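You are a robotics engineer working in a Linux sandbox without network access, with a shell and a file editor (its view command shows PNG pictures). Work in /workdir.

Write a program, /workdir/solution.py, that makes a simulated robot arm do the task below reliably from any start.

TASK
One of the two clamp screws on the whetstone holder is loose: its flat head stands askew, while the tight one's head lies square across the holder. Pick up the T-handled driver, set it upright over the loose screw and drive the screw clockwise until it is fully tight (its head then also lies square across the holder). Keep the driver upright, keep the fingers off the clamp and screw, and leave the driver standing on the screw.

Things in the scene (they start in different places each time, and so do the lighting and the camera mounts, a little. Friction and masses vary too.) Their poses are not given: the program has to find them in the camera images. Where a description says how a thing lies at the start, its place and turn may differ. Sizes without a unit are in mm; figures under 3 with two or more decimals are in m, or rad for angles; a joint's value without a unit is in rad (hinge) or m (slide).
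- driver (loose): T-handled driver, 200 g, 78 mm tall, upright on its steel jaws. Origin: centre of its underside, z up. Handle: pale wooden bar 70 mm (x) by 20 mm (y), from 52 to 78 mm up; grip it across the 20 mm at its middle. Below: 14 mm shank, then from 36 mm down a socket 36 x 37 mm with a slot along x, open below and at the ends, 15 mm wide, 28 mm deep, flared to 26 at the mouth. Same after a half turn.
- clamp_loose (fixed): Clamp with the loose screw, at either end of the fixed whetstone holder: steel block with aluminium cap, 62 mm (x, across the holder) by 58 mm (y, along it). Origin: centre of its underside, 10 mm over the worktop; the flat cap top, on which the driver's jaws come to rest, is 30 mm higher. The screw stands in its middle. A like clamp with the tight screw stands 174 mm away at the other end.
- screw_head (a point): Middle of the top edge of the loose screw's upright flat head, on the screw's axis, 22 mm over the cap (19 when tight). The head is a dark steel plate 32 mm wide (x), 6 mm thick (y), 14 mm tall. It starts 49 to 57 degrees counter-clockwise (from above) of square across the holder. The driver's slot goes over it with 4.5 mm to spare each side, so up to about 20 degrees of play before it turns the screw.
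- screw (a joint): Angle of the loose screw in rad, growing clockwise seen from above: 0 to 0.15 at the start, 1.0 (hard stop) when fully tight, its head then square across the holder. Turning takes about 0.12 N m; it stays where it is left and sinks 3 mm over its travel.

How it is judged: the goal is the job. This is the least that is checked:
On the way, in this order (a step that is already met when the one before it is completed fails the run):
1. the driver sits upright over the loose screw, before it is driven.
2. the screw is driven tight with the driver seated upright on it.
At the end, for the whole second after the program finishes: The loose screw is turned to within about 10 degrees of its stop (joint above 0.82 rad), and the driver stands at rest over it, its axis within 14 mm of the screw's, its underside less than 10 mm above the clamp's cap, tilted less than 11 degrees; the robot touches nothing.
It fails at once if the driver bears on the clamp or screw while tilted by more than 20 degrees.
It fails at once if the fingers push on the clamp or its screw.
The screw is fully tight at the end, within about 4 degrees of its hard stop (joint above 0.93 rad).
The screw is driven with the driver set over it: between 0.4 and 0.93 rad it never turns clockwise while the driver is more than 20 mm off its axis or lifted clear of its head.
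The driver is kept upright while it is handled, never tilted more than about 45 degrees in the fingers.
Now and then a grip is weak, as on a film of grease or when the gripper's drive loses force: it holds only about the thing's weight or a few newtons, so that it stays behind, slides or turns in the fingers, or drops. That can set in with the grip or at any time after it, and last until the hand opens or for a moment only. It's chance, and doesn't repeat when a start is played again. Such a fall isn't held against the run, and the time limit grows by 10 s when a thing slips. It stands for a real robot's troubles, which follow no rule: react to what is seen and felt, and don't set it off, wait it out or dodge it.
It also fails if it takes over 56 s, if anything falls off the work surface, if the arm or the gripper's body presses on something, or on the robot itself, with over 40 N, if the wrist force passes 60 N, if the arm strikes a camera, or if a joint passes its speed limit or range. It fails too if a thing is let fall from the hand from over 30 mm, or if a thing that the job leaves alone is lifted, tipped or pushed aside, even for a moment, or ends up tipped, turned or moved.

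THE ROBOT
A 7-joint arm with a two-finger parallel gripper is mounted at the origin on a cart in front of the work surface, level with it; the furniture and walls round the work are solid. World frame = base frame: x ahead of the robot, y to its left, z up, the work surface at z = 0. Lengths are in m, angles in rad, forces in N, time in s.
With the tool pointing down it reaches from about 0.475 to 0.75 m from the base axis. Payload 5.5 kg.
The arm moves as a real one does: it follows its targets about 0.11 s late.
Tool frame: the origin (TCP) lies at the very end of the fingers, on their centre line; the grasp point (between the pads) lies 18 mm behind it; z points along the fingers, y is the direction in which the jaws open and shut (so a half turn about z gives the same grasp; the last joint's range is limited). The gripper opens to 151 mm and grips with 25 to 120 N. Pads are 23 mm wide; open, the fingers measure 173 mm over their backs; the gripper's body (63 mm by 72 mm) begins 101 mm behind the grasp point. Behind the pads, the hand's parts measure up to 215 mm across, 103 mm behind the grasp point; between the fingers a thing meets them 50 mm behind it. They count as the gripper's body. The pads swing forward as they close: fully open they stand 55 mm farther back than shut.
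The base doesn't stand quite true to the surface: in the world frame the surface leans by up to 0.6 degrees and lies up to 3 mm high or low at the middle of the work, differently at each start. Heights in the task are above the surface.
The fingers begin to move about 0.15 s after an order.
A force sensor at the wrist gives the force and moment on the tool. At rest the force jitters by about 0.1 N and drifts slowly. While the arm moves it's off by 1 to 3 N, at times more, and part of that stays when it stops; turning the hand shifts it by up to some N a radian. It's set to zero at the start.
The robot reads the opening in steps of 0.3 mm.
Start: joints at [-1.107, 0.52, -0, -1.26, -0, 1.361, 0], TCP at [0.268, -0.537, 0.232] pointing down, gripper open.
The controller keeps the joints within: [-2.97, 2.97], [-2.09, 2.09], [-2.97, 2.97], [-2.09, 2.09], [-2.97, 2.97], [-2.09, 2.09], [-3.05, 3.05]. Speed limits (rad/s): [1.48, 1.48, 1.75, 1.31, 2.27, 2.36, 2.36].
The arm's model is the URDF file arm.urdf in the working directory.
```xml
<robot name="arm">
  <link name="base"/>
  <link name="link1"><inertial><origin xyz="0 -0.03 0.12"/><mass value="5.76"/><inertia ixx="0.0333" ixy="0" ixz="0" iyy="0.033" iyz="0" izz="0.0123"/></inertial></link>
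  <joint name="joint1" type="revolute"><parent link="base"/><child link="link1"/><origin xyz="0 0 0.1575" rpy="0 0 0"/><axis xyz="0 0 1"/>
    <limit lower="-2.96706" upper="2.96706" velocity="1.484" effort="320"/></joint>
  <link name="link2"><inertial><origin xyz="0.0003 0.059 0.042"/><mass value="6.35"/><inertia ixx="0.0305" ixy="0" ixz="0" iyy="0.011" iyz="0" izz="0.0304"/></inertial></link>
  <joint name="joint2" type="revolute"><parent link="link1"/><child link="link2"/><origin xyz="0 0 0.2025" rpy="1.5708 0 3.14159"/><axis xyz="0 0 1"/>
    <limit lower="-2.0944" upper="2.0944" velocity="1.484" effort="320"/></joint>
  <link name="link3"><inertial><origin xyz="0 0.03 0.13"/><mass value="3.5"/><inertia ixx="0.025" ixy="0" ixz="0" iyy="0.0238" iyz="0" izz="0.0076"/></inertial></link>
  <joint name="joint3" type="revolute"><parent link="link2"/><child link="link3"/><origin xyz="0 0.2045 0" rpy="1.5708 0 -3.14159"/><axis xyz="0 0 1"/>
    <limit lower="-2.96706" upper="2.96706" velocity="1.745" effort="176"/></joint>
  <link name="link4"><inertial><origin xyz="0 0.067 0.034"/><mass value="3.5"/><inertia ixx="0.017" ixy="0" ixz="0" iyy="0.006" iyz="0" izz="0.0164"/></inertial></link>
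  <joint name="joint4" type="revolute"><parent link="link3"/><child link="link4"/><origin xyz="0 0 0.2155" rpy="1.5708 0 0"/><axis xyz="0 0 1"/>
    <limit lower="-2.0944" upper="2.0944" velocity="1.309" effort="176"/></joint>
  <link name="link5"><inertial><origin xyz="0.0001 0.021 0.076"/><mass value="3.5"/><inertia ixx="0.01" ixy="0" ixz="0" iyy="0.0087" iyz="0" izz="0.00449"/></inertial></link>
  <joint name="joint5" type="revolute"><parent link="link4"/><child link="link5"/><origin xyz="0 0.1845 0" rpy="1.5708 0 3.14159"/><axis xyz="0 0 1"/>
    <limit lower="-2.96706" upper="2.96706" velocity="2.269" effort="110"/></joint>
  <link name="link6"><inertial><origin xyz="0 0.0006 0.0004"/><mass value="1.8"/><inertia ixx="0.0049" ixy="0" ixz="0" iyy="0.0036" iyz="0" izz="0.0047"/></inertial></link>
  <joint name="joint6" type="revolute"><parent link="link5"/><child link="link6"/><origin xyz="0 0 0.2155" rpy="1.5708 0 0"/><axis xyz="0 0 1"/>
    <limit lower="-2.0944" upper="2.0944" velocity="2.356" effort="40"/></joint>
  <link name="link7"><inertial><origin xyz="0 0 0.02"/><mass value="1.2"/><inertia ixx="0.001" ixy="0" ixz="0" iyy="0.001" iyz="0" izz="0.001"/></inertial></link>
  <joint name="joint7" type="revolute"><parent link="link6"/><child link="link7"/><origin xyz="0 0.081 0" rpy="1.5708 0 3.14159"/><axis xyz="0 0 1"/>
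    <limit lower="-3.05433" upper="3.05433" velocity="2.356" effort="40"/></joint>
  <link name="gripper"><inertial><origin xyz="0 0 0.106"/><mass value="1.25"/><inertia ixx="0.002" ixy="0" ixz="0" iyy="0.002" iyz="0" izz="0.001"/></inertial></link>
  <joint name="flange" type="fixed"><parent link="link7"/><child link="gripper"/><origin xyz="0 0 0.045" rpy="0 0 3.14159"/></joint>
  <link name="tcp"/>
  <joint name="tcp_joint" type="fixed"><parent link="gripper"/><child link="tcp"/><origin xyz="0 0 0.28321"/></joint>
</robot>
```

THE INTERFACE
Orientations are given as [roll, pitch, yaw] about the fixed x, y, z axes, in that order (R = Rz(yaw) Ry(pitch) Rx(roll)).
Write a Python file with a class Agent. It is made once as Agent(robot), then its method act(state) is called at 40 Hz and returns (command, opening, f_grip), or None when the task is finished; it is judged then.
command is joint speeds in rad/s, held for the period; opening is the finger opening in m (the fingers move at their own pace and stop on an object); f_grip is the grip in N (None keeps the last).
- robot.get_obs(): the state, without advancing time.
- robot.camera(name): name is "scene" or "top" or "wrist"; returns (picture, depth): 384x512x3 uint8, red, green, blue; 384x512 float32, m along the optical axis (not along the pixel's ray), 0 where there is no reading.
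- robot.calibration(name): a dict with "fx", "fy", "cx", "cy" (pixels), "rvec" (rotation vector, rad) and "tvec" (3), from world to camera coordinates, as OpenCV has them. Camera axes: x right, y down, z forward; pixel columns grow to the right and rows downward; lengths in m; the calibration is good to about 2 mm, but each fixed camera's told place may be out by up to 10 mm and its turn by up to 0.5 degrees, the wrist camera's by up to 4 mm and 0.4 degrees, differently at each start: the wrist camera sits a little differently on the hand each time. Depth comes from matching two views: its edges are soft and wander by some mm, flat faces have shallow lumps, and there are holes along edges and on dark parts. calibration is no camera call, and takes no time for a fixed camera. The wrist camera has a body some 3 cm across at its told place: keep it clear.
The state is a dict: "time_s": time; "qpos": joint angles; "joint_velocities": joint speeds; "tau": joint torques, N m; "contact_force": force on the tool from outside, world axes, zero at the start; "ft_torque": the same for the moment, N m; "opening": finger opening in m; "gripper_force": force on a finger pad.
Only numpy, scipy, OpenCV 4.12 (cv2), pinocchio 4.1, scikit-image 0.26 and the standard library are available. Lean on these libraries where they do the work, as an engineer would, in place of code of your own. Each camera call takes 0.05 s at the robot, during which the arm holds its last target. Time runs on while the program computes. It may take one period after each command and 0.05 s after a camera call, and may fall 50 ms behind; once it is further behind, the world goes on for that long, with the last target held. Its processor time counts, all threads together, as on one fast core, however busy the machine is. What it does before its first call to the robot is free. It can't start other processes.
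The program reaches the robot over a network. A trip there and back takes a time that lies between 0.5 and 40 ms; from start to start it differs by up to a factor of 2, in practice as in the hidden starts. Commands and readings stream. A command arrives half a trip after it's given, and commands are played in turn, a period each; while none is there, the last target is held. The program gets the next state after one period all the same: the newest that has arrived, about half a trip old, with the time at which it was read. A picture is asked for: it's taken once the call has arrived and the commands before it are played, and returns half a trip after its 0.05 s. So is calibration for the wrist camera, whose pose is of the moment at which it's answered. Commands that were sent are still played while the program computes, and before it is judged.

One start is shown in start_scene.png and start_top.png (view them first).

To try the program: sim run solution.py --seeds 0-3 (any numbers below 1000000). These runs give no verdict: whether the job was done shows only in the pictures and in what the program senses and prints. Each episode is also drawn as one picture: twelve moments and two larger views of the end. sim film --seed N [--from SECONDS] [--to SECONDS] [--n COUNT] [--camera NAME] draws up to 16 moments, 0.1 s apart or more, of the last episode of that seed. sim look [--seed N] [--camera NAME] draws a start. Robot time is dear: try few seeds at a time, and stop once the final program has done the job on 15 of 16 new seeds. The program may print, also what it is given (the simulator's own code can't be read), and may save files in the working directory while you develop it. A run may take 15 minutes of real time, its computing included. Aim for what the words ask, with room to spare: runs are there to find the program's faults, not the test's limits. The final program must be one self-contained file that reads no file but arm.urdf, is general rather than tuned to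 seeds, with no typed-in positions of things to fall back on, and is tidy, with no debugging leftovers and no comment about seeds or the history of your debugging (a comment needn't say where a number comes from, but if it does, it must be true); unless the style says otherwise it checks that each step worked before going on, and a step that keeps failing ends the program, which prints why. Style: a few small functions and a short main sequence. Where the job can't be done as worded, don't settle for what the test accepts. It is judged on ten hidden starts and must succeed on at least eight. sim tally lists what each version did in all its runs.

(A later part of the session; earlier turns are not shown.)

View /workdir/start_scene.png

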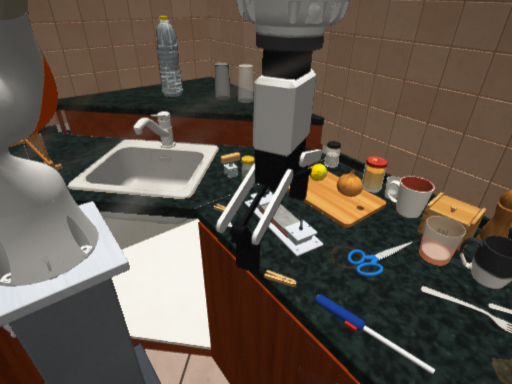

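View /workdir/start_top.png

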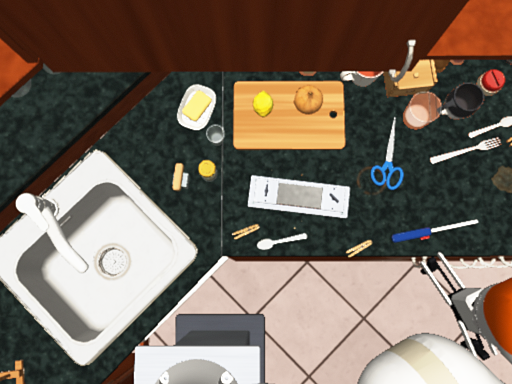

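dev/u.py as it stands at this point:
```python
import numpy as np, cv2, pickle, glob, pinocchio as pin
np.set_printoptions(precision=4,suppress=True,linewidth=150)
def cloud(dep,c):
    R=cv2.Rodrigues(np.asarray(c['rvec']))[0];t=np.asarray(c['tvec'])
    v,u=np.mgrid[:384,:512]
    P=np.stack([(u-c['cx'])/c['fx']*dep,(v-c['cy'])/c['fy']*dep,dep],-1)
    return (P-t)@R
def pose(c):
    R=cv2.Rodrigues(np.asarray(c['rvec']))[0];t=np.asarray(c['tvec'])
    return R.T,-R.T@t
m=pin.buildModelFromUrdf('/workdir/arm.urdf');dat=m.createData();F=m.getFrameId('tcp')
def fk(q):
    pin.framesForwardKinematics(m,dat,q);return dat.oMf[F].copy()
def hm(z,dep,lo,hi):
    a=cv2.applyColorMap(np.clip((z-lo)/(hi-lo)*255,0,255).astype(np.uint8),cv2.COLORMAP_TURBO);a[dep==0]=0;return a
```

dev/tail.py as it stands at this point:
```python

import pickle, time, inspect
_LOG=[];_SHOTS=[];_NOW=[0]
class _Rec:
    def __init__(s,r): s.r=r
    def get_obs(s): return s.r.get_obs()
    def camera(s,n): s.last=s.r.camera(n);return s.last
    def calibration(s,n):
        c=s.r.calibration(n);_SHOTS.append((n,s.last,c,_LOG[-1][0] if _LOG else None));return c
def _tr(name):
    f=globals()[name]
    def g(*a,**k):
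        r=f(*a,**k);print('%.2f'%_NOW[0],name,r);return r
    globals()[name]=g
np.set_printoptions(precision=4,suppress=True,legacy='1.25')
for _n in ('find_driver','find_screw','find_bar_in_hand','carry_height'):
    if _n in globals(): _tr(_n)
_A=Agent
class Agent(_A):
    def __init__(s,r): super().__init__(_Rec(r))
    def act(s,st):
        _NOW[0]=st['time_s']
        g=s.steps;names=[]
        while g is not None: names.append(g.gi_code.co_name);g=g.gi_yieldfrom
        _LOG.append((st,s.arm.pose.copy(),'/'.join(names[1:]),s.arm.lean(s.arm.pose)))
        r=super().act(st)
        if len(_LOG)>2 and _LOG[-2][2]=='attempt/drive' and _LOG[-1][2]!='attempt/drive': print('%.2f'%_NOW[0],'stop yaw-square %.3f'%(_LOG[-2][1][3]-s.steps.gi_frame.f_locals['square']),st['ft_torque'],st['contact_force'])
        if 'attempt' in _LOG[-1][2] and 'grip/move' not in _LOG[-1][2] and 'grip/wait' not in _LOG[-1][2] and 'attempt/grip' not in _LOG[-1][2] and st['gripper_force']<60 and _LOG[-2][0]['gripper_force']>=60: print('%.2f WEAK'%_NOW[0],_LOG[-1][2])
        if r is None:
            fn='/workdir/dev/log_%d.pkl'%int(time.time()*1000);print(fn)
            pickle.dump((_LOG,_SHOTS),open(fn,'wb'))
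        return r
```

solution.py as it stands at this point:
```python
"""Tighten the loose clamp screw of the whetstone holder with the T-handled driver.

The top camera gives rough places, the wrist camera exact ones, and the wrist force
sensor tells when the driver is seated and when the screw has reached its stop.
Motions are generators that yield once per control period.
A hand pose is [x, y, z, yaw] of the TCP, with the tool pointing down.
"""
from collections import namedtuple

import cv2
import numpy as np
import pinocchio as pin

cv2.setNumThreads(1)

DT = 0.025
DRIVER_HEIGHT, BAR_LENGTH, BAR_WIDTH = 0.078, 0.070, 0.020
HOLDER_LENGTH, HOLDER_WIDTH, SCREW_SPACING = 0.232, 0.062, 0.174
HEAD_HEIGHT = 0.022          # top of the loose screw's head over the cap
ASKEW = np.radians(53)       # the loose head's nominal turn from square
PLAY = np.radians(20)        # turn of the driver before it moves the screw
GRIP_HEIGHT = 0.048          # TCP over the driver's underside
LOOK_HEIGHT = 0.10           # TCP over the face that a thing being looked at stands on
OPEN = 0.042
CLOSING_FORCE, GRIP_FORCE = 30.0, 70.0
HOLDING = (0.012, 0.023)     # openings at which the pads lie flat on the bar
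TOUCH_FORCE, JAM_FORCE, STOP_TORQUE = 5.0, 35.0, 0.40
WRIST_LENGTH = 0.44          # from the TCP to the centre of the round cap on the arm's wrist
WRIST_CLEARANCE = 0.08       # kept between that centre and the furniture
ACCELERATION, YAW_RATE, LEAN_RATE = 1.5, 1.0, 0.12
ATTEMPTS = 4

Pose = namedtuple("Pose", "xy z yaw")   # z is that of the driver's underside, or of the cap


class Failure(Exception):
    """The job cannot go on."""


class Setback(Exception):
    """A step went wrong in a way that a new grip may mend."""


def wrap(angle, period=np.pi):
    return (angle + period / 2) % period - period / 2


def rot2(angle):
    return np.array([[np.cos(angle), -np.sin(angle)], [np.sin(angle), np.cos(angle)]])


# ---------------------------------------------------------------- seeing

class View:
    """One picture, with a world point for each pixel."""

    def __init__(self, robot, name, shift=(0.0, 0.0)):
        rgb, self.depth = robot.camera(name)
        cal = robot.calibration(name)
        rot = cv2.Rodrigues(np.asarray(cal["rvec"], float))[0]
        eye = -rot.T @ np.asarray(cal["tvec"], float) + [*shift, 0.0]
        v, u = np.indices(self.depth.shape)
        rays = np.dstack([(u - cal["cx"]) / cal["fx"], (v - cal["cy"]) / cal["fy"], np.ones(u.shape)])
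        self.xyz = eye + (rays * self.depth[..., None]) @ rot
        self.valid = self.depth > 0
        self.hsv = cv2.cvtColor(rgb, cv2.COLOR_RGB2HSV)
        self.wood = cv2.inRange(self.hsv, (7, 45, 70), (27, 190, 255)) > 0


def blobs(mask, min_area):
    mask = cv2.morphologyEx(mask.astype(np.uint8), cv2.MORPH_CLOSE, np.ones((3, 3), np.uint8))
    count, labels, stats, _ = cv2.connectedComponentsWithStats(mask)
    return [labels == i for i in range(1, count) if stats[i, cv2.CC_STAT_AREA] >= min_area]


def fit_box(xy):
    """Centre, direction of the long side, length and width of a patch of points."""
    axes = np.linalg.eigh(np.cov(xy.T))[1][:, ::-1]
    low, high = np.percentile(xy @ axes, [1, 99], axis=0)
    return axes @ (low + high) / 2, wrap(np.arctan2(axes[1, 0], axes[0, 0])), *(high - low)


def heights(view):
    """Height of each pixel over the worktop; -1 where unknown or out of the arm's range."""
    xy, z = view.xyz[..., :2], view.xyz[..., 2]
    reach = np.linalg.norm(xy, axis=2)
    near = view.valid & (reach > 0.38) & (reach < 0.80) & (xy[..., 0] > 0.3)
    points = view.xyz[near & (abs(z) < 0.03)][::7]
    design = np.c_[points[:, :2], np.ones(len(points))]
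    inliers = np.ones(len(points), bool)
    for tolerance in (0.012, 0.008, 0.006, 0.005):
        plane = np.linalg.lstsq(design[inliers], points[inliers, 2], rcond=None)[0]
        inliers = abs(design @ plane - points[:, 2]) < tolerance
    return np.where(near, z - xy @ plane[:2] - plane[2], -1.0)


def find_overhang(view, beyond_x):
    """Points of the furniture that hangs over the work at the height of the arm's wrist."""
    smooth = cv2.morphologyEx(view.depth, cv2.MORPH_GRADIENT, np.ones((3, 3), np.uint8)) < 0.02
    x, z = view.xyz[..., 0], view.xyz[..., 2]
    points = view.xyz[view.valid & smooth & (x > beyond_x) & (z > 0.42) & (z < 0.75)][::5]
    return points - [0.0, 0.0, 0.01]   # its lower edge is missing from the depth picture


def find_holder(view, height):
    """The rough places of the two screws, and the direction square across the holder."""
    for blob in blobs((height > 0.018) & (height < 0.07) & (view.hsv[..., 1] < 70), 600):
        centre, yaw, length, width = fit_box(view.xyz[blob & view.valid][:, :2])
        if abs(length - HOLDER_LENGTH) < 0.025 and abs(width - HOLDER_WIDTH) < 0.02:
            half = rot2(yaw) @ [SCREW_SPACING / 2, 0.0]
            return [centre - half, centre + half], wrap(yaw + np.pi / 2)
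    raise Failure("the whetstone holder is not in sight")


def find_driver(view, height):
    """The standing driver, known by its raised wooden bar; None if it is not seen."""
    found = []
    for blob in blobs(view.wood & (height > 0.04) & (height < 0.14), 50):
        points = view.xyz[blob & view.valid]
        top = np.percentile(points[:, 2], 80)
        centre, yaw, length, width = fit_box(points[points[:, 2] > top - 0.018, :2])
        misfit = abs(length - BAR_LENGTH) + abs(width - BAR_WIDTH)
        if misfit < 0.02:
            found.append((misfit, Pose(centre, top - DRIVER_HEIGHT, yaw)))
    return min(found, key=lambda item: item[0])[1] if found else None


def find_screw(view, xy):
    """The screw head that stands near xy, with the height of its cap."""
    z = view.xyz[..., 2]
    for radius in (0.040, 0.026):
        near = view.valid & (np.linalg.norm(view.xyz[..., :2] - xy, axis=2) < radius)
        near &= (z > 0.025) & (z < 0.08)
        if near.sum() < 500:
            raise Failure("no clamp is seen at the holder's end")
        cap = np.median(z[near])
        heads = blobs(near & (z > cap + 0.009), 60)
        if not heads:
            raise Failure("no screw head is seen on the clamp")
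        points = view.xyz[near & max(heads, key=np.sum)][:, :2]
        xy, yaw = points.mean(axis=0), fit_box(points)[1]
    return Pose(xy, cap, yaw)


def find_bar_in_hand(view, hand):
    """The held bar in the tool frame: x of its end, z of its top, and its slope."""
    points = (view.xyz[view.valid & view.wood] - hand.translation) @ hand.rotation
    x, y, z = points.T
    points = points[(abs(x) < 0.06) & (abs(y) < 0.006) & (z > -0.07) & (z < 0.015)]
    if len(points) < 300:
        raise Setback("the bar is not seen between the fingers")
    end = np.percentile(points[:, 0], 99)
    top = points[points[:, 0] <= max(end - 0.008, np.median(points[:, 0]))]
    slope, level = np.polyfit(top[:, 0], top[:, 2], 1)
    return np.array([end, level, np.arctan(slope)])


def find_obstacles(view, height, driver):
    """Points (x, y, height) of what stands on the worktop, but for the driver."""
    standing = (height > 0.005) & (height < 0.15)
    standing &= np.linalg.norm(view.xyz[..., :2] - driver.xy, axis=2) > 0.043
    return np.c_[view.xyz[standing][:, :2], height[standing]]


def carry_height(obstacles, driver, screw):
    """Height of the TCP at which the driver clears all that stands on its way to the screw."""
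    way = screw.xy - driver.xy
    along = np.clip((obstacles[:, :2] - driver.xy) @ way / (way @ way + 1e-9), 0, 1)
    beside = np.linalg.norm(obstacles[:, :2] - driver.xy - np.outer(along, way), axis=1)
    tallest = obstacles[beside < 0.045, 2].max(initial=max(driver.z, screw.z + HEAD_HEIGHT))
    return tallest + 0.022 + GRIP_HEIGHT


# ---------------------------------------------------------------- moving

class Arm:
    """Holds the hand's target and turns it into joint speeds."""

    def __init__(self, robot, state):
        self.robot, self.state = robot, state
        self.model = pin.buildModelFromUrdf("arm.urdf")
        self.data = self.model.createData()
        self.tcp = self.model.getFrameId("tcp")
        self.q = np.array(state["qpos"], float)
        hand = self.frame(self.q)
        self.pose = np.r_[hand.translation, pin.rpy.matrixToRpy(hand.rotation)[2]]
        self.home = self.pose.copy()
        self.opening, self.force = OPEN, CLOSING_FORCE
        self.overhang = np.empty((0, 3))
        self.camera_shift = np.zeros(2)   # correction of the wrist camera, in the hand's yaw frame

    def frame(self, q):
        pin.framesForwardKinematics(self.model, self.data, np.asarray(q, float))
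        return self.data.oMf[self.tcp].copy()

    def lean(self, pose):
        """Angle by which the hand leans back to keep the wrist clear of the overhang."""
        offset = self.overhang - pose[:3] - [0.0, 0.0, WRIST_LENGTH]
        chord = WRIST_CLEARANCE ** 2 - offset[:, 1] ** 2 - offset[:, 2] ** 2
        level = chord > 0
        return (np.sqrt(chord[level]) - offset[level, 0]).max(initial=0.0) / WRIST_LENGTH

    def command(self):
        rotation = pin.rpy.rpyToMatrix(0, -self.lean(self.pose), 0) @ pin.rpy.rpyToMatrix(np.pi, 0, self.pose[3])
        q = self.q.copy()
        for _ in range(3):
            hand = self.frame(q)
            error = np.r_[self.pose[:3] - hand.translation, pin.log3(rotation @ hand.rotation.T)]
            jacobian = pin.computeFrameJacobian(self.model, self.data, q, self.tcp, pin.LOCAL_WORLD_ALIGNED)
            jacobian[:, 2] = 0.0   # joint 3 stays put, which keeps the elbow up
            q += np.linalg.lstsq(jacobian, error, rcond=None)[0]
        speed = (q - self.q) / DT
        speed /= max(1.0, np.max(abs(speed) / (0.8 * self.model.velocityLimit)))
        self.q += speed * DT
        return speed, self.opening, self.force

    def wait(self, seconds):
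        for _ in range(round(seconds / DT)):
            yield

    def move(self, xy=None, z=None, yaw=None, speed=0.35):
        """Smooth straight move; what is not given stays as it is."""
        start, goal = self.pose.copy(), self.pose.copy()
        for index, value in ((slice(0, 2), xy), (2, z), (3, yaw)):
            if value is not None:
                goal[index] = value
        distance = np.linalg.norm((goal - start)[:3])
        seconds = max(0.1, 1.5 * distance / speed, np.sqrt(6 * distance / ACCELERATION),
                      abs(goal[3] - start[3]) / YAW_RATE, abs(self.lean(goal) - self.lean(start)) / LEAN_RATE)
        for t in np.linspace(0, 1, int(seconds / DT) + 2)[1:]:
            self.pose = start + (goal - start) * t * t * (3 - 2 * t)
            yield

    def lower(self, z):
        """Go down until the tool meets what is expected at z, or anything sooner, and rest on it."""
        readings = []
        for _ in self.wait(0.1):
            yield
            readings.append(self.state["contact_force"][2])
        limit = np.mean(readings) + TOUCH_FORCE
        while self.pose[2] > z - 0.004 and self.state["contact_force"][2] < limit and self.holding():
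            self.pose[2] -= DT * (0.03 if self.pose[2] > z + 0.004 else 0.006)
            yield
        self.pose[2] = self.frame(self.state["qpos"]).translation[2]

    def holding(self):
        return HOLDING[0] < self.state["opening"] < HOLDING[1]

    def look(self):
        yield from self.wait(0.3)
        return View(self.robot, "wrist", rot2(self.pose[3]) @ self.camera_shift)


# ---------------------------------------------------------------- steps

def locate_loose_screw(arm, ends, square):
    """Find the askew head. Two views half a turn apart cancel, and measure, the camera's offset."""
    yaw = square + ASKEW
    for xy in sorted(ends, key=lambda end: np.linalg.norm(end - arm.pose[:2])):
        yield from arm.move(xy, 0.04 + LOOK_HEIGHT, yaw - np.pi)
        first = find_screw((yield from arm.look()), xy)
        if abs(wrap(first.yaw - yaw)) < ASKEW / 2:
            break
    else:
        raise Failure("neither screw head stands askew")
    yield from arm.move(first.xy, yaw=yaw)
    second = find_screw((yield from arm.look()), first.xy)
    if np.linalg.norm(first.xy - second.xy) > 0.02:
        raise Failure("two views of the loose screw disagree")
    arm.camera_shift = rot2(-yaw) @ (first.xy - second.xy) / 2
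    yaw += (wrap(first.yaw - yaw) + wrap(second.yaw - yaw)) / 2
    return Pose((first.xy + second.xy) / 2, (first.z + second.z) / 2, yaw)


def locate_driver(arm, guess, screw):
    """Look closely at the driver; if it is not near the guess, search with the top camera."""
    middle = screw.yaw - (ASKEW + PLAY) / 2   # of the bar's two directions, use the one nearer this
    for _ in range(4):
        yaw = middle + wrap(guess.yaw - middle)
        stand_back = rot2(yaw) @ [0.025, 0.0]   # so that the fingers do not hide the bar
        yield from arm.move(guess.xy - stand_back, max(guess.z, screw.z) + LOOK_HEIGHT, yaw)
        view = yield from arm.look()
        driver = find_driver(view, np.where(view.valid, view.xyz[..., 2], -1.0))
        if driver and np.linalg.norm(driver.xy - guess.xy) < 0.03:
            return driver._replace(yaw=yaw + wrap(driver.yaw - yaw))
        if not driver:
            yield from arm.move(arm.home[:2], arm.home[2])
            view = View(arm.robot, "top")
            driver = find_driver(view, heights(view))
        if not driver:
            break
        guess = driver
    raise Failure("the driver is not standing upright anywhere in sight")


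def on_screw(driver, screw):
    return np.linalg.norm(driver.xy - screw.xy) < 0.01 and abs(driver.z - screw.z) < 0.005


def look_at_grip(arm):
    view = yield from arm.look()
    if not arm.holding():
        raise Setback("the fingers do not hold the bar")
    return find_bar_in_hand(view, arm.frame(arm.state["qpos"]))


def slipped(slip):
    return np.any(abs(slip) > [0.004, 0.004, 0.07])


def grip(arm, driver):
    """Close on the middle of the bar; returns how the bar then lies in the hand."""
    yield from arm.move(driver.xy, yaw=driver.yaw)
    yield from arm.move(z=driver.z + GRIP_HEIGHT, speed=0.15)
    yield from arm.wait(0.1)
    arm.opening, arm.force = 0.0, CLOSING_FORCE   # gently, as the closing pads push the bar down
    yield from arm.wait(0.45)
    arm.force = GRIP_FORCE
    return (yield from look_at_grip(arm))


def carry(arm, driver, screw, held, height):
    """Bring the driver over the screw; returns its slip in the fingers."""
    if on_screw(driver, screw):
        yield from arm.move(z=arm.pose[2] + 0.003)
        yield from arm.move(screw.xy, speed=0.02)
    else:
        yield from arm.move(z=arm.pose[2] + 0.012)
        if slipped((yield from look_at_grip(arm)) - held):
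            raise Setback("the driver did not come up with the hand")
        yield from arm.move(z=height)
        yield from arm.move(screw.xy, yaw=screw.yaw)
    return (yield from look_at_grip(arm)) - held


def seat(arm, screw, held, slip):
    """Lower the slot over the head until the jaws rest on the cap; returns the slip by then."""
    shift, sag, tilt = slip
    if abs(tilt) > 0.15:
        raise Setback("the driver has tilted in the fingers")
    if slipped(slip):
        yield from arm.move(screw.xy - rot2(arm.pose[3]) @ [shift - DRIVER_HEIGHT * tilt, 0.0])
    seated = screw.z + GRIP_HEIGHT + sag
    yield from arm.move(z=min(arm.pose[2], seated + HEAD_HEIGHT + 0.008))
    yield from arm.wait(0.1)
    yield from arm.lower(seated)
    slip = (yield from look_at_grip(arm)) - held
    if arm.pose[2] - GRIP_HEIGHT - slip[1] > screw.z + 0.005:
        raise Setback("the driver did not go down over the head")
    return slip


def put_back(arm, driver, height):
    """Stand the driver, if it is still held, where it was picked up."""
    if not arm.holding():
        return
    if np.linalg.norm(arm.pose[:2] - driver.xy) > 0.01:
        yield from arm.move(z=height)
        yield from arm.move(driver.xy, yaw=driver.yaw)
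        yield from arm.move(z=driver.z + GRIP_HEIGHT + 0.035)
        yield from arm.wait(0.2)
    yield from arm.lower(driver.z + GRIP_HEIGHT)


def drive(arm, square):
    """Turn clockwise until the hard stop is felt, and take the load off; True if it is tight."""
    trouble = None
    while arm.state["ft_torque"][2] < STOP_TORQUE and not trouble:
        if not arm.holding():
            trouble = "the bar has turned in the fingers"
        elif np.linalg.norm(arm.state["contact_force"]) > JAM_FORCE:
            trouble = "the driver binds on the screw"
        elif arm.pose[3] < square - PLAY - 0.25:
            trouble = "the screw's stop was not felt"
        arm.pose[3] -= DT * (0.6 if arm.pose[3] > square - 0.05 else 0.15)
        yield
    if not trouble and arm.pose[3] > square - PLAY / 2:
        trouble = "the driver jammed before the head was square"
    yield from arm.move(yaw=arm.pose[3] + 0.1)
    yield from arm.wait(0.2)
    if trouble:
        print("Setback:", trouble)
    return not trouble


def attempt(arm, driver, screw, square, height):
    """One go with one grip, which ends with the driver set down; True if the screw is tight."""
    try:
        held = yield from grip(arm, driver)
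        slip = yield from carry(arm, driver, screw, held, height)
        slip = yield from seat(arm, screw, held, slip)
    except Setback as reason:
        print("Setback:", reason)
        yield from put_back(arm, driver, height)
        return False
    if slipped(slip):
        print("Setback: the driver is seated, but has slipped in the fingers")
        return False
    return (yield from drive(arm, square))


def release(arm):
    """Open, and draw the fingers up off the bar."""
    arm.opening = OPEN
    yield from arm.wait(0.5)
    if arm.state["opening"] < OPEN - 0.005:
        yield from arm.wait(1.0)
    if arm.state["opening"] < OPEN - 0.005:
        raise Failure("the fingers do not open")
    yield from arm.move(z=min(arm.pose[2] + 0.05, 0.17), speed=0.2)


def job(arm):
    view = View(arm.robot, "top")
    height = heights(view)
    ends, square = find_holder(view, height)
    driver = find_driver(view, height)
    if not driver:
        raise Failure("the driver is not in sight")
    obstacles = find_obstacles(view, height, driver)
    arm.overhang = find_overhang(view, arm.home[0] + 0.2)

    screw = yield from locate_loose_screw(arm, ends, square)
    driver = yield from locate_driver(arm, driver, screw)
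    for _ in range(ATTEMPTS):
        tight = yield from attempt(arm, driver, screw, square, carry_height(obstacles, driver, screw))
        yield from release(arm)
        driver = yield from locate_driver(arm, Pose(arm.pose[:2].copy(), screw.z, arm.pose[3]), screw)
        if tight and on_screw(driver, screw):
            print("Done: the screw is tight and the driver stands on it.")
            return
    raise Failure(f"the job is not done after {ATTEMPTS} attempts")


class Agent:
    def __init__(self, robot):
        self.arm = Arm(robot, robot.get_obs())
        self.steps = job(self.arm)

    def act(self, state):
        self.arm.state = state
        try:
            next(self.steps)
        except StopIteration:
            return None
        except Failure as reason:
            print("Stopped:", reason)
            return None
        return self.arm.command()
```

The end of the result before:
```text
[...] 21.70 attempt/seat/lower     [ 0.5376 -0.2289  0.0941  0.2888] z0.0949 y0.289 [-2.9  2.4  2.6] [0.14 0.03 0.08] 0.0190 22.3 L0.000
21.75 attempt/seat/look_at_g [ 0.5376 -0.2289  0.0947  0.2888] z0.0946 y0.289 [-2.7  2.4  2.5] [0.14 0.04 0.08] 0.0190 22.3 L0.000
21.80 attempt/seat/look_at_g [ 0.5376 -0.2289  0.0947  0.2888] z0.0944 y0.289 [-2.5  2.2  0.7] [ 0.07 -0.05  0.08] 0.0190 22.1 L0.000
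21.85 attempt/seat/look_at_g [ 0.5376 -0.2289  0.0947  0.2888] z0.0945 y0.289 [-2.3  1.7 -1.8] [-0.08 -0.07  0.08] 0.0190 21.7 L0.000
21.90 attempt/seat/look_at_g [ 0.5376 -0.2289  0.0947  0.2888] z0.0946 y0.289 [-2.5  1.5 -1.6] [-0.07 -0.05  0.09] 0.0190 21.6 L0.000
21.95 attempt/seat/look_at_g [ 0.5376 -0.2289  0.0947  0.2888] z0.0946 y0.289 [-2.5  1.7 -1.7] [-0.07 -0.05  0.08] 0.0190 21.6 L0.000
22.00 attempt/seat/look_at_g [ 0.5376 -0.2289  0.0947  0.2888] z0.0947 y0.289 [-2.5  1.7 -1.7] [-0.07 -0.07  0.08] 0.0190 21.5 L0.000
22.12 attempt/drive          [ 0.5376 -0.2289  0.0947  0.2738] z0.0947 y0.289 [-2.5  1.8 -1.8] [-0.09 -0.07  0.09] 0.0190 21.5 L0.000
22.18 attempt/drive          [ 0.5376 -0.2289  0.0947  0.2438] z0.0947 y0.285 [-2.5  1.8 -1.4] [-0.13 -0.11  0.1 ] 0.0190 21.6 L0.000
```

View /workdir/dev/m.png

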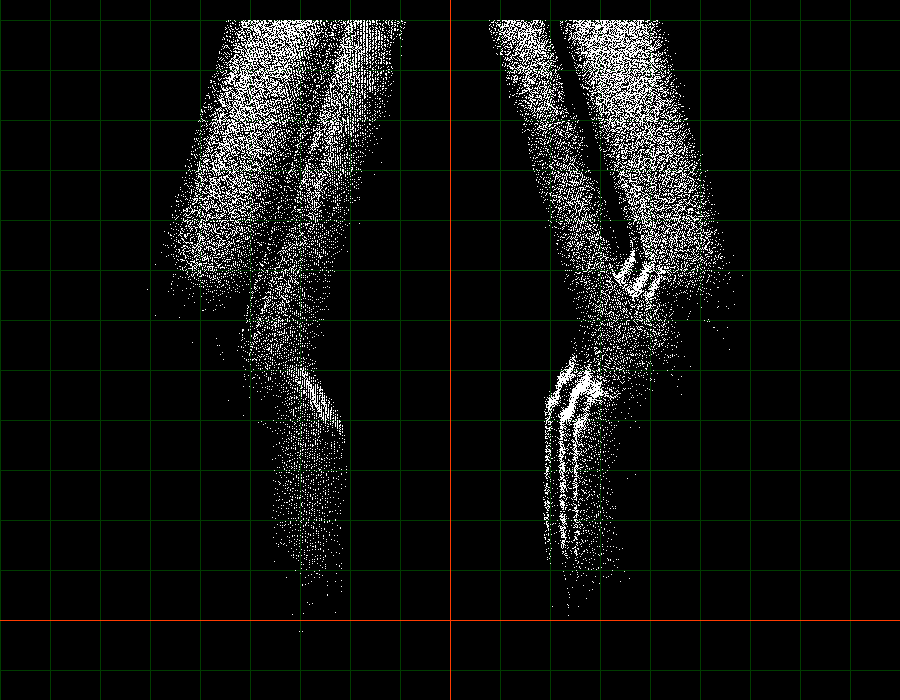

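```bash
cd /workdir; python - <<'E'
s=open('solution.py').read()
def rep(a,b):
    global s
    assert s.count(a)==1,a
    s=s.replace(a,b)
rep("30.0, 70.0","30.0, 60.0")
rep("HEAD_HEIGHT = 0.022 ","CAP_HEIGHT = 0.040           # top of the clamp's cap over the worktop\nHEAD_HEIGHT = 0.022 ")
rep("0.04 + LOOK_HEIGHT","CAP_HEIGHT + LOOK_HEIGHT")
rep("(height < 0.14)","(height < 0.15)")
rep("yield from arm.move(arm.home[:2], arm.home[2])","yield from arm.move(arm.home[:2], arm.home[2], arm.home[3])")
rep('''        if driver and np.linalg.norm(driver.xy - guess.xy) < 0.03:
''','''        if driver and driver.z < screw.z - CAP_HEIGHT - 0.008:
            break   # the bar is too low for a driver that stands
        if driver and np.linalg.norm(driver.xy - guess.xy) < 0.03:
''')
rep('''        yield from arm.move(z=height)
        yield from arm.move(screw.xy, yaw=screw.yaw)
''','''        check_squeeze(arm)
        yield from arm.move(z=height)
        check_squeeze(arm)
        yield from arm.move(screw.xy, yaw=screw.yaw)
''')
rep('''def slipped(slip):
''','''def check_squeeze(arm):
    if arm.state["gripper_force"] < 0.6 * GRIP_FORCE:
        raise Setback("the grip has gone weak")


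def slipped(slip):
    """Whether a change of the bar's place in the hand is more than the camera's noise."""
''')
rep('''        yield from arm.move(z=driver.z + GRIP_HEIGHT + 0.035)
        yield from arm.wait(0.2)
''','''    yield from arm.move(z=min(arm.pose[2], driver.z + GRIP_HEIGHT + 0.035))
    yield from arm.wait(0.2)
''')
rep('''    if not trouble and arm.pose[3] > square - PLAY / 2:
        trouble = "the driver jammed before the head was square"
''','''    past_square = square - arm.pose[3]
    if not trouble and past_square < PLAY / 2:
        trouble = "the driver jammed before the head was square"
''')
rep('''    if trouble:
        print("Setback:", trouble)
''','''    print(f"Setback: {trouble}" if trouble else
          f"The stop was felt with the driver {np.degrees(past_square):.0f} degrees past square.")
''')
open('solution.py','w').write(s)
E
sed -i "s/st\['gripper_force'\]<60 and _LOG\[-2\]\[0\]\['gripper_force'\]>=60/st['gripper_force']<45 and _LOG[-2][0]['gripper_force']>=45/" dev/tail.py
sed -i "s/p\[2\]>.12,/p[2]>.12 and p[1]<.04,/" dev/fault.py
mk(){ cat solution.py dev/tail.py dev/fault.py > dev/f_$1.py; echo "FAULT='$1';DUR=$2;GAP=$3" >> dev/f_$1.py; }
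mk drop .3 .0205;sim run dev/f_drop.py --seeds 10
```

```text
seed 10: stopped at 20.72 s: the arm or the gripper's body pressed on something with over 40 N (arm wrist2 on wall_corner_glass_c0) (20.72 s)
  peaks (forces smoothed over 0.04 s; joint_speed as a share of its limit): {'wrist_N': 21.05, 'joint_speed': 0.76}
  printed:
    0.00 find_driver Pose(xy=array([0.5594, 0.0987]), z=0.00023374031028573772, yaw=-0.5851276540074952)
    1.81 find_screw Pose(xy=array([ 0.548 , -0.3758]), z=0.041135474266458416, yaw=0.8108335095814057)
    5.34 find_screw Pose(xy=array([ 0.5416, -0.3749]), z=0.04112971023802686, yaw=0.8224090639090051)
    7.82 find_driver Pose(xy=array([0.5632, 0.0938]), z=0.002393864093049161, yaw=-0.474918974742768)
    7.82 carry_height 0.158366517160694
    10.04 find_bar_in_hand [ 0.0348 -0.0289 -0.017 ]
    10.64 find_bar_in_hand [ 0.0346 -0.0287 -0.0449]
    11.77 inject
    11.94 WEAK attempt/carry/move
    Setback: the fingers do not hold the bar
    15.18 find_driver None
    17.18 find_driver Pose(xy=array([0.5048, 0.4602]), z=0.02188378285279538, yaw=-0.885933446756467)
seed 10 drawn, picture: /workdir/pics/film_17_10.png
1 run
```

```bash
cd /workdir; sim film --seed 10 --from 11.7 --to 13.2 --n 12 --camera wrist
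```

View /workdir/pics/film_17_10.png

```text
picture: /workdir/pics/part_0_10.png
```

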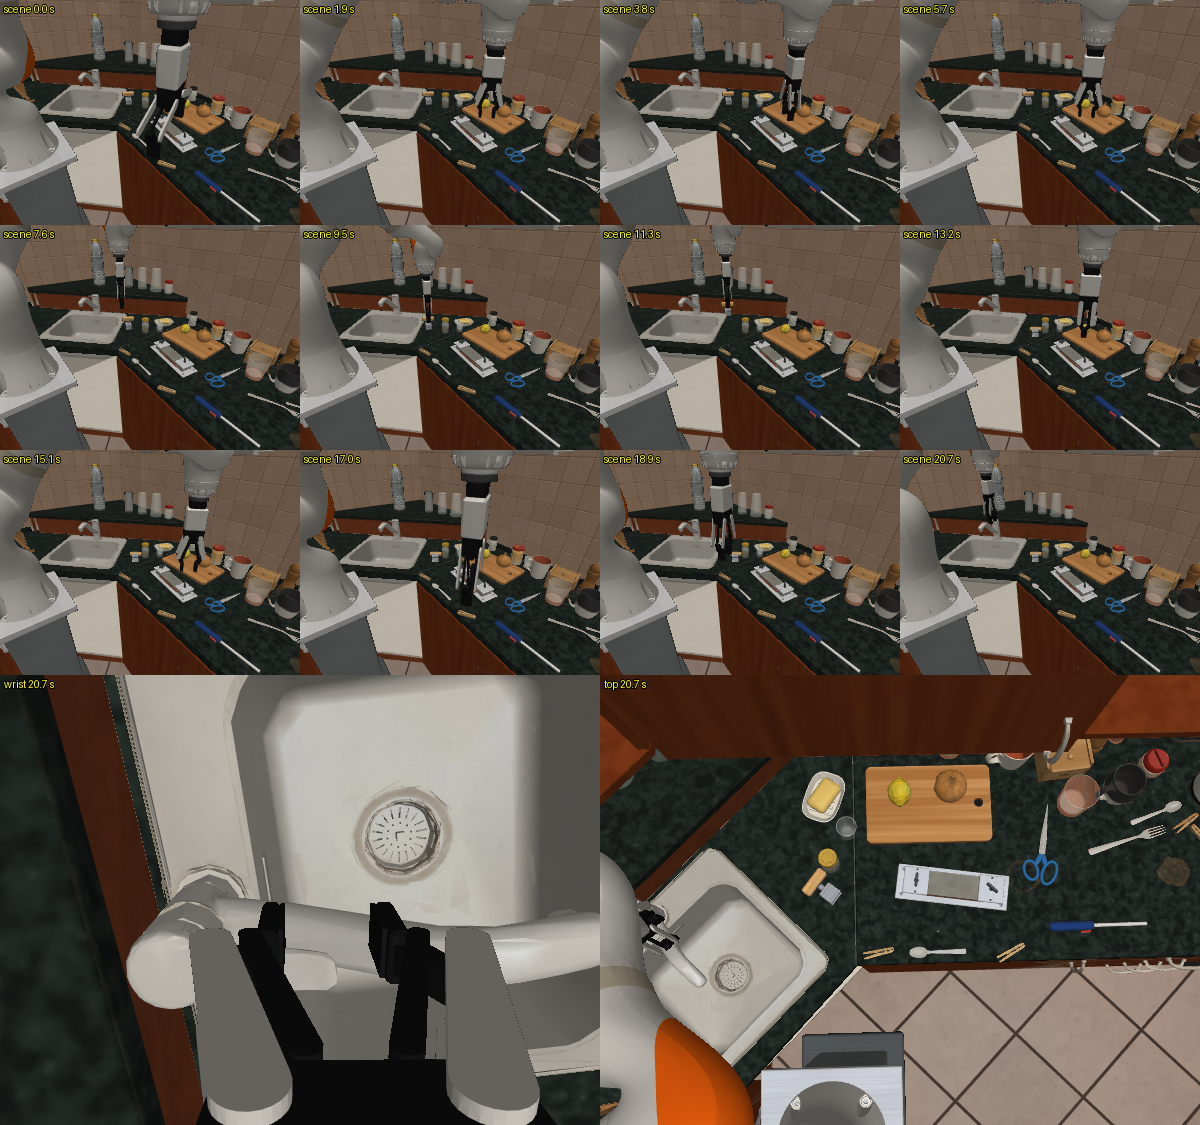

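```bash
cd /workdir; cat > dev/a.py <<'E'
from u import *
import sys;sys.path.insert(0,'/workdir')
from solution import *
class R:
    def __init__(s,sh): s.sh=sh
    def camera(s,n): return s.sh[1]
    def calibration(s,n): return s.sh[2]
for f in sorted(glob.glob('/workdir/dev/log_*')):
  log,shots=pickle.load(open(f,'rb'))
  for sh in shots:
    if sh[3]['opening']<.03: continue
    v=View(R(sh),'');h=heights(v) if sh[0]=='top' else np.where(v.valid,v.xyz[...,2],-1)
    for b in blobs(v.wood&(h>.04)&(h<.15),50):
        p=v.xyz[b&v.valid];top=np.percentile(p[:,2],80);c,y,L,W=fit_box(p[p[:,2]>top-.018,:2]);mis=abs(L-.07)+abs(W-.02)
        d=np.linalg.norm(v.xyz[...,:2]-c,axis=2);ring=v.valid&(d>.04)&(d<.06)
        if mis<.03: print(sh[0],c.round(2),'%.3f %.3f %.3f mis %.3f'%(top,L,W,mis),np.percentile(v.hsv[b],[5,50,95],axis=0).T.astype(int).tolist(),'low %.2f'%np.mean(v.xyz[ring,2]<top-.03))
E
python dev/a.py
python - <<'E'
import cv2,numpy as np
# handle colour in the RGB-only starts
for i in list(range(1,7))+list(range(8,38)):
    hsv=cv2.cvtColor(cv2.imread(f'/workdir/pics/look_{i}.png'),cv2.COLOR_BGR2HSV)[135:240,140:228]
    m=cv2.inRange(hsv,(7,45,70),(23,190,255));n,l,s,_=cv2.connectedComponentsWithStats(m)
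    k=[j for j in range(1,n) if 150<s[j,4]<400]
    print(i,[np.percentile(hsv[l==j],[10,50,90],axis=0).T.astype(int).tolist() for j in k])
E
```

```text
top [0.6 0.1] 0.078 0.066 0.021 mis 0.005 [[17, 20, 22], [103, 117, 139], [140, 242, 250]] low 0.26
wrist [ 0.76 -0.19] 0.067 0.053 0.023 mis 0.020 [[26, 27, 28], [144, 163, 179], [145, 221, 235]] low 0.95
wrist [0.6  0.09] 0.079 0.067 0.019 mis 0.004 [[18, 19, 19], [82, 87, 94], [139, 207, 219]] low 0.24
wrist [0.74 0.21] 0.089 0.073 0.031 mis 0.014 [[8, 9, 10], [134, 156, 167], [92, 97, 102]] low 0.86
wrist [ 0.56 -0.14] 0.119 0.067 0.019 mis 0.003 [[16, 18, 19], [59, 79, 90], [131, 204, 220]] low 0.42
top [ 0.6  -0.02] 0.073 0.060 0.017 mis 0.013 [[16, 24, 26], [84, 93, 141], [142, 254, 255]] low 0.22
wrist [ 0.61 -0.03] 0.076 0.066 0.020 mis 0.004 [[16, 17, 18], [82, 84, 104], [129, 236, 241]] low 0.39
wrist [ 0.78 -0.25] 0.068 0.060 0.022 mis 0.012 [[16, 17, 17], [125, 138, 147], [145, 193, 216]] low 0.94
wrist [ 0.5  -0.39] 0.116 0.066 0.020 mis 0.005 [[16, 17, 18], [82, 86, 102], [155, 228, 238]] low 0.61
top [ 0.48 -0.02] 0.067 0.064 0.019 mis 0.007 [[17, 21, 23], [76, 102, 124], [172, 240, 249]] low 1.00
top [0.49 0.47] 0.066 0.075 0.018 mis 0.007 [[7, 8, 10], [101, 110, 118], [70, 74, 77]] low 0.54
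wrist [ 0.48 -0.01] 0.078 0.060 0.037 mis 0.027 [[17, 19, 19], [80, 88, 105], [112, 197, 211]] low 0.99
wrist [ 0.48 -0.01] 0.077 0.066 0.023 mis 0.007 [[17, 19, 19], [80, 86, 105], [113, 200, 211]] low 1.00
wrist [ 0.48 -0.01] 0.077 0.065 0.020 mis 0.005 [[18, 19, 19], [79, 83, 98], [146, 204, 214]] low 0.56
wrist [ 0.56 -0.17] 0.117 0.067 0.019 mis 0.004 [[18, 19, 19], [79, 84, 100], [138, 202, 209]] low 0.60
top [0.6  0.07] 0.065 0.060 0.016 mis 0.014 [[16, 24, 24], [101, 105, 132], [186, 251, 255]] low 0.38
wrist [ 0.78 -0.3 ] 0.072 0.068 0.036 mis 0.017 [[16, 17, 18], [123, 130, 140], [112, 190, 210]] low 0.99
wrist [0.61 0.06] 0.077 0.067 0.020 mis 0.004 [[19, 19, 20], [84, 85, 97], [154, 231, 234]] low 0.42
wrist [ 0.55 -0.37] 0.119 0.067 0.020 mis 0.003 [[19, 19, 20], [85, 87, 97], [153, 223, 227]] low 0.60
top [0.49 0.48] 0.086 0.090 0.019 mis 0.021 [[7, 8, 9], [106, 116, 126], [71, 77, 80]] low 0.58
top [0.47 0.03] 0.081 0.063 0.019 mis 0.009 [[17, 19, 20], [85, 103, 118], [144, 234, 240]] low 1.00
wrist [ 0.76 -0.32] 0.054 0.050 0.014 mis 0.026 [[14, 16, 17], [96, 124, 133], [113, 135, 161]] low 0.99
wrist [0.47 0.03] 0.082 0.066 0.019 mis 0.005 [[18, 18, 19], [76, 79, 87], [150, 206, 210]] low 0.63
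wrist [ 0.53 -0.36] 0.119 0.067 0.019 mis 0.004 [[17, 18, 19], [73, 76, 81], [148, 209, 214]] low 0.62
top [ 0.44 -0.  ] 0.075 0.060 0.019 mis 0.010 [[17, 24, 25], [78, 111, 145], [151, 252, 255]] low 1.00
wrist [ 0.78 -0.28] 0.085 0.064 0.044 mis 0.030 [[15, 17, 18], [133, 143, 151], [109, 165, 208]] low 0.99
wrist [ 0.43 -0.  ] 0.085 0.067 0.020 mis 0.004 [[19, 20, 22], [83, 88, 104], [156, 233, 241]] low 0.58
wrist [ 0.54 -0.23] 0.126 0.067 0.019 mis 0.004 [[19, 20, 21], [93, 96, 109], [138, 210, 218]] low 0.60
wrist [ 0.54 -0.23] 0.126 0.067 0.020 mis 0.004 [[19, 20, 21], [92, 96, 109], [136, 209, 217]] low 0.59
top [0.58 0.02] 0.076 0.060 0.018 mis 0.012 [[18, 21, 23], [88, 107, 131], [152, 244, 252]] low 1.00
wrist [0.57 0.01] 0.080 0.068 0.020 mis 0.003 [[19, 19, 20], [79, 81, 93], [147, 216, 225]] low 0.48
wrist [ 0.45 -0.31] 0.121 0.067 0.019 mis 0.004 [[18, 19, 20], [73, 76, 81], [165, 221, 230]] low 0.58
wrist [ 0.45 -0.31] 0.121 0.066 0.020 mis 0.004 [[18, 19, 20], [74, 77, 80], [161, 218, 228]] low 0.60
top [ 0.56 -0.01] 0.070 0.062 0.016 mis 0.012 [[18, 20, 22], [90, 114, 127], [212, 235, 247]] low 1.00
wrist [ 0.56 -0.01] 0.079 0.066 0.019 mis 0.005 [[18, 19, 20], [80, 83, 98], [153, 209, 219]] low 0.60
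wrist [ 0.5  -0.39] 0.120 0.066 0.020 mis 0.004 [[18, 19, 19], [79, 83, 100], [149, 209, 219]] low 0.61
wrist [ 0.5 -0.4] 0.120 0.066 0.019 mis 0.005 [[18, 19, 19], [81, 84, 98], [151, 206, 217]] low 0.61
top [0.61 0.1 ] 0.077 0.063 0.020 mis 0.007 [[19, 21, 24], [104, 113, 133], [106, 244, 251]] low 0.17
wrist [ 0.77 -0.3 ] 0.075 0.068 0.038 mis 0.020 [[16, 17, 18], [121, 131, 144], [96, 160, 194]] low 0.99
wrist [0.62 0.08] 0.082 0.066 0.019 mis 0.004 [[19, 20, 21], [79, 82, 86], [158, 222, 233]] low 0.45
wrist [0.77 0.21] 0.082 0.080 0.003 mis 0.027 [[9, 10, 11], [156, 162, 169], [69, 71, 74]] low 0.87
wrist [0.62 0.08] 0.082 0.067 0.019 mis 0.004 [[19, 20, 21], [79, 82, 87], [155, 221, 232]] low 0.59
wrist [ 0.58 -0.15] 0.121 0.066 0.019 mis 0.004 [[19, 20, 20], [84, 88, 92], [134, 203, 214]] low 0.67
1 []
2 []
3 [[[16, 19, 21], [102, 109, 128], [121, 240, 247]]]
4 [[[16, 22, 23], [92, 99, 131], [135, 250, 254]]]
5 [[[18, 21, 22], [97, 105, 125], [155, 238, 245]]]
6 [[[16, 21, 23], [90, 100, 119], [147, 248, 252]]]
8 [[[16, 17, 23], [96, 118, 133], [115, 234, 254]]]
9 [[[15, 16, 21], [97, 126, 140], [99, 194, 255]]]
10 [[[17, 18, 19], [102, 118, 128], [148, 233, 240]]]
11 [[[18, 21, 23], [98, 110, 126], [158, 245, 249]]]
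12 [[[17, 19, 22], [104, 118, 135], [123, 238, 249]]]
13 [[[18, 19, 20], [86, 103, 115], [146, 233, 239]]]
14 [[[18, 21, 23], [106, 113, 131], [160, 241, 247]]]
15 [[[16, 19, 21], [100, 112, 134], [148, 237, 244]]]
16 [[[19, 20, 21], [110, 122, 132], [129, 229, 237]]]
17 [[[16, 19, 22], [87, 106, 124], [134, 241, 250]]]
18 [[[17, 20, 22], [102, 117, 130], [138, 235, 246]]]
19 [[[16, 19, 20], [95, 112, 125], [140, 240, 247]]]
20 []
21 []
22 [[[18, 21, 23], [99, 114, 131], [124, 242, 248]]]
23 [[[15, 19, 21], [83, 101, 126], [128, 246, 250]]]
24 []
25 [[[18, 21, 22], [99, 109, 128], [146, 243, 247]]]
26 [[[19, 20, 23], [108, 116, 129], [105, 236, 249]]]
27 [[[16, 18, 21], [94, 114, 133], [136, 236, 248]]]
28 [[[18, 19, 20], [107, 123, 132], [109, 221, 237]]]
29 [[[18, 19, 21], [112, 120, 137], [111, 229, 241]]]
30 [[[21, 23, 23], [154, 180, 187], [110, 233, 242]], [[17, 18, 19], [106, 121, 127], [146, 229, 234]]]
31 [[[18, 20, 22], [104, 115, 128], [130, 243, 249]]]
32 [[[17, 21, 22], [94, 102, 122], [154, 240, 247]]]
33 [[[18, 19, 20], [95, 109, 122], [117, 224, 234]]]
34 [[[18, 20, 21], [101, 114, 129], [156, 233, 243]]]
35 [[[19, 21, 23], [104, 113, 132], [132, 241, 247]]]
36 [[[18, 21, 23], [98, 109, 130], [126, 242, 250]]]
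37 [[[17, 20, 22], [102, 112, 130], [161, 238, 247]]]
```

```bash
cd /workdir; python - <<'E'
s=open('solution.py').read()
def rep(a,b):
    global s
    assert s.count(a)==1,a
    s=s.replace(a,b)
rep("(7, 45, 70), (27, 190, 255)","(12, 40, 90), (32, 165, 255)")
rep('''        points = view.xyz[blob & view.valid]
        top = np.percentile(points[:, 2], 80)
''','''        blob &= view.valid
        _, saturation, brightness = np.median(view.hsv[blob], axis=0)
        if saturation > 145 or brightness < 130 or np.percentile(height[blob], 80) < 0.055:
            continue
        points = view.xyz[blob]
        top = np.percentile(points[:, 2], 80)
''')
rep("if misfit < 0.02:","if misfit < 0.024 and np.linalg.norm(centre) < REACH:")
rep("its raised wooden bar","its raised bar of pale wood")
rep("ATTEMPTS = 4\n","REACH = 0.75\nATTEMPTS = 4\n")
open('solution.py','w').write(s)
E
cat > dev/a.py <<'E'
from u import *
import sys;sys.path.insert(0,'/workdir')
import solution
from solution import *
src=open('/workdir/solution.py').read().replace("    return min(found,","    print([(round(a,3),b.xy.round(3).tolist(),round(float(b.z),3)) for a,b in found])\n    return min(found,").replace("round(a,3)","round(float(a),3)")
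exec(src)
class R:
    def __init__(s,sh): s.sh=sh
    def camera(s,n): return s.sh[1]
    def calibration(s,n): return s.sh[2]
for f in sorted(glob.glob('/workdir/dev/log_*')):
  log,shots=pickle.load(open(f,'rb'))
  for sh in shots:
    v=View(R(sh),'')
    if sh[3]['opening']<.03: find_bar_in_hand(v,fk(sh[3]['qpos']));continue
    h=heights(v) if sh[0]=='top' else np.where(v.valid,v.xyz[...,2],-1)
    print(sh[0],end=' ');find_driver(v,h)
for f in glob.glob('/workdir/dev/cap_*'):
    d=pickle.load(open(f,'rb'));v=View(R((0,)+d['top']),'');find_driver(v,heights(v))
E
python dev/a.py | grep -v '\[\]'; 
# fallback search: pretend the first close look fails
cat solution.py dev/tail.py > dev/f_s.py; cat >> dev/f_s.py <<'E'
_fd=find_driver;_c=[0]
def find_driver(v,h):
    _c[0]+=1
    return None if _c[0]==2 else _fd(v,h)
E
sim run dev/f_s.py --seeds 10
```

```text
top [(0.004, [0.599, 0.101], 0.0)]
wrist [(0.004, [0.604, 0.09], 0.001)]
wrist [(0.003, [0.56, -0.137], 0.041)]
top [(0.013, [0.598, -0.022], -0.005)]
wrist [(0.004, [0.611, -0.028], -0.002)]
wrist [(0.005, [0.497, -0.392], 0.038)]
top [(0.007, [0.479, -0.018], -0.011)]
wrist [(0.007, [0.48, -0.011], -0.001)]
wrist [(0.005, [0.48, -0.012], -0.001)]
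wrist [(0.004, [0.56, -0.167], 0.039)]
top [(0.014, [0.598, 0.068], -0.013)]
wrist [(0.004, [0.606, 0.056], -0.001)]
wrist [(0.003, [0.548, -0.369], 0.041)]
top [(0.009, [0.472, 0.027], 0.003)]
wrist [(0.005, [0.474, 0.027], 0.004)]
wrist [(0.004, [0.526, -0.363], 0.041)]
top [(0.01, [0.436, -0.003], -0.003)]
wrist [(0.004, [0.435, -0.0], 0.007)]
wrist [(0.004, [0.538, -0.231], 0.048)]
wrist [(0.004, [0.536, -0.23], 0.048)]
top [(0.012, [0.577, 0.023], -0.002)]
wrist [(0.003, [0.57, 0.011], 0.002)]
wrist [(0.004, [0.449, -0.307], 0.043)]
wrist [(0.004, [0.446, -0.307], 0.043)]
top [(0.012, [0.56, -0.012], -0.008)]
wrist [(0.005, [0.562, -0.009], 0.001)]
wrist [(0.004, [0.499, -0.393], 0.042)]
wrist [(0.005, [0.497, -0.396], 0.042)]
top [(0.007, [0.614, 0.095], -0.001)]
wrist [(0.004, [0.618, 0.082], 0.004)]
wrist [(0.004, [0.618, 0.083], 0.004)]
wrist [(0.004, [0.575, -0.149], 0.043)]
[(0.005, [0.558, 0.044], -0.007)]
[(0.005, [0.512, -0.038], 0.007)]
seed 10: ran (29.94 s, 0.06 s of it while the program computed)
  peaks (forces smoothed over 0.04 s; joint_speed as a share of its limit): {'wrist_N': 10.88, 'joint_speed': 0.76}
  printed:
    0.00 find_driver Pose(xy=array([0.5594, 0.0987]), z=0.00023374031028573772, yaw=-0.5851276540074952)
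    1.81 find_screw Pose(xy=array([ 0.548 , -0.3758]), z=0.041135474266458416, yaw=0.8108335095814057)
    5.34 find_screw Pose(xy=array([ 0.5416, -0.3749]), z=0.04112971023802686, yaw=0.8224090639090051)
    10.94 find_driver Pose(xy=array([0.561 , 0.0983]), z=-0.0014437822994836508, yaw=-0.522979654517413)
    14.36 find_driver Pose(xy=array([0.563 , 0.0937]), z=0.002341970417115549, yaw=-0.47025320185859787)
    14.36 carry_height 0.158366517160694
    16.56 find_bar_in_hand [ 0.035  -0.0289 -0.0058]
    16.66 WEAK attempt/carry/move
    17.16 find_bar_in_hand [ 0.0348 -0.0256 -0.0224]
    20.18 find_bar_in_hand [ 0.0349 -0.0256 -0.0259]
    22.73 find_bar_in_hand [ 0.0349 -0.0257 -0.0063]
    26.62 stop yaw-square -0.371 [-0.2404  0.1196  0.4539] [ 0.0184 -1.3759 -1.9997]
    The stop was felt with the driver 21 degrees past square.
    28.49 find_driver Pose(xy=array([ 0.5454, -0.3762]), z=0.04072662105154909, yaw=-0.3963615156305309)
    Done: the screw is tight and the driver stands on it.
    /workdir/dev/log_1799222335177.pkl
seed 10 drawn, picture: /workdir/pics/film_18_10.png
1 run
```

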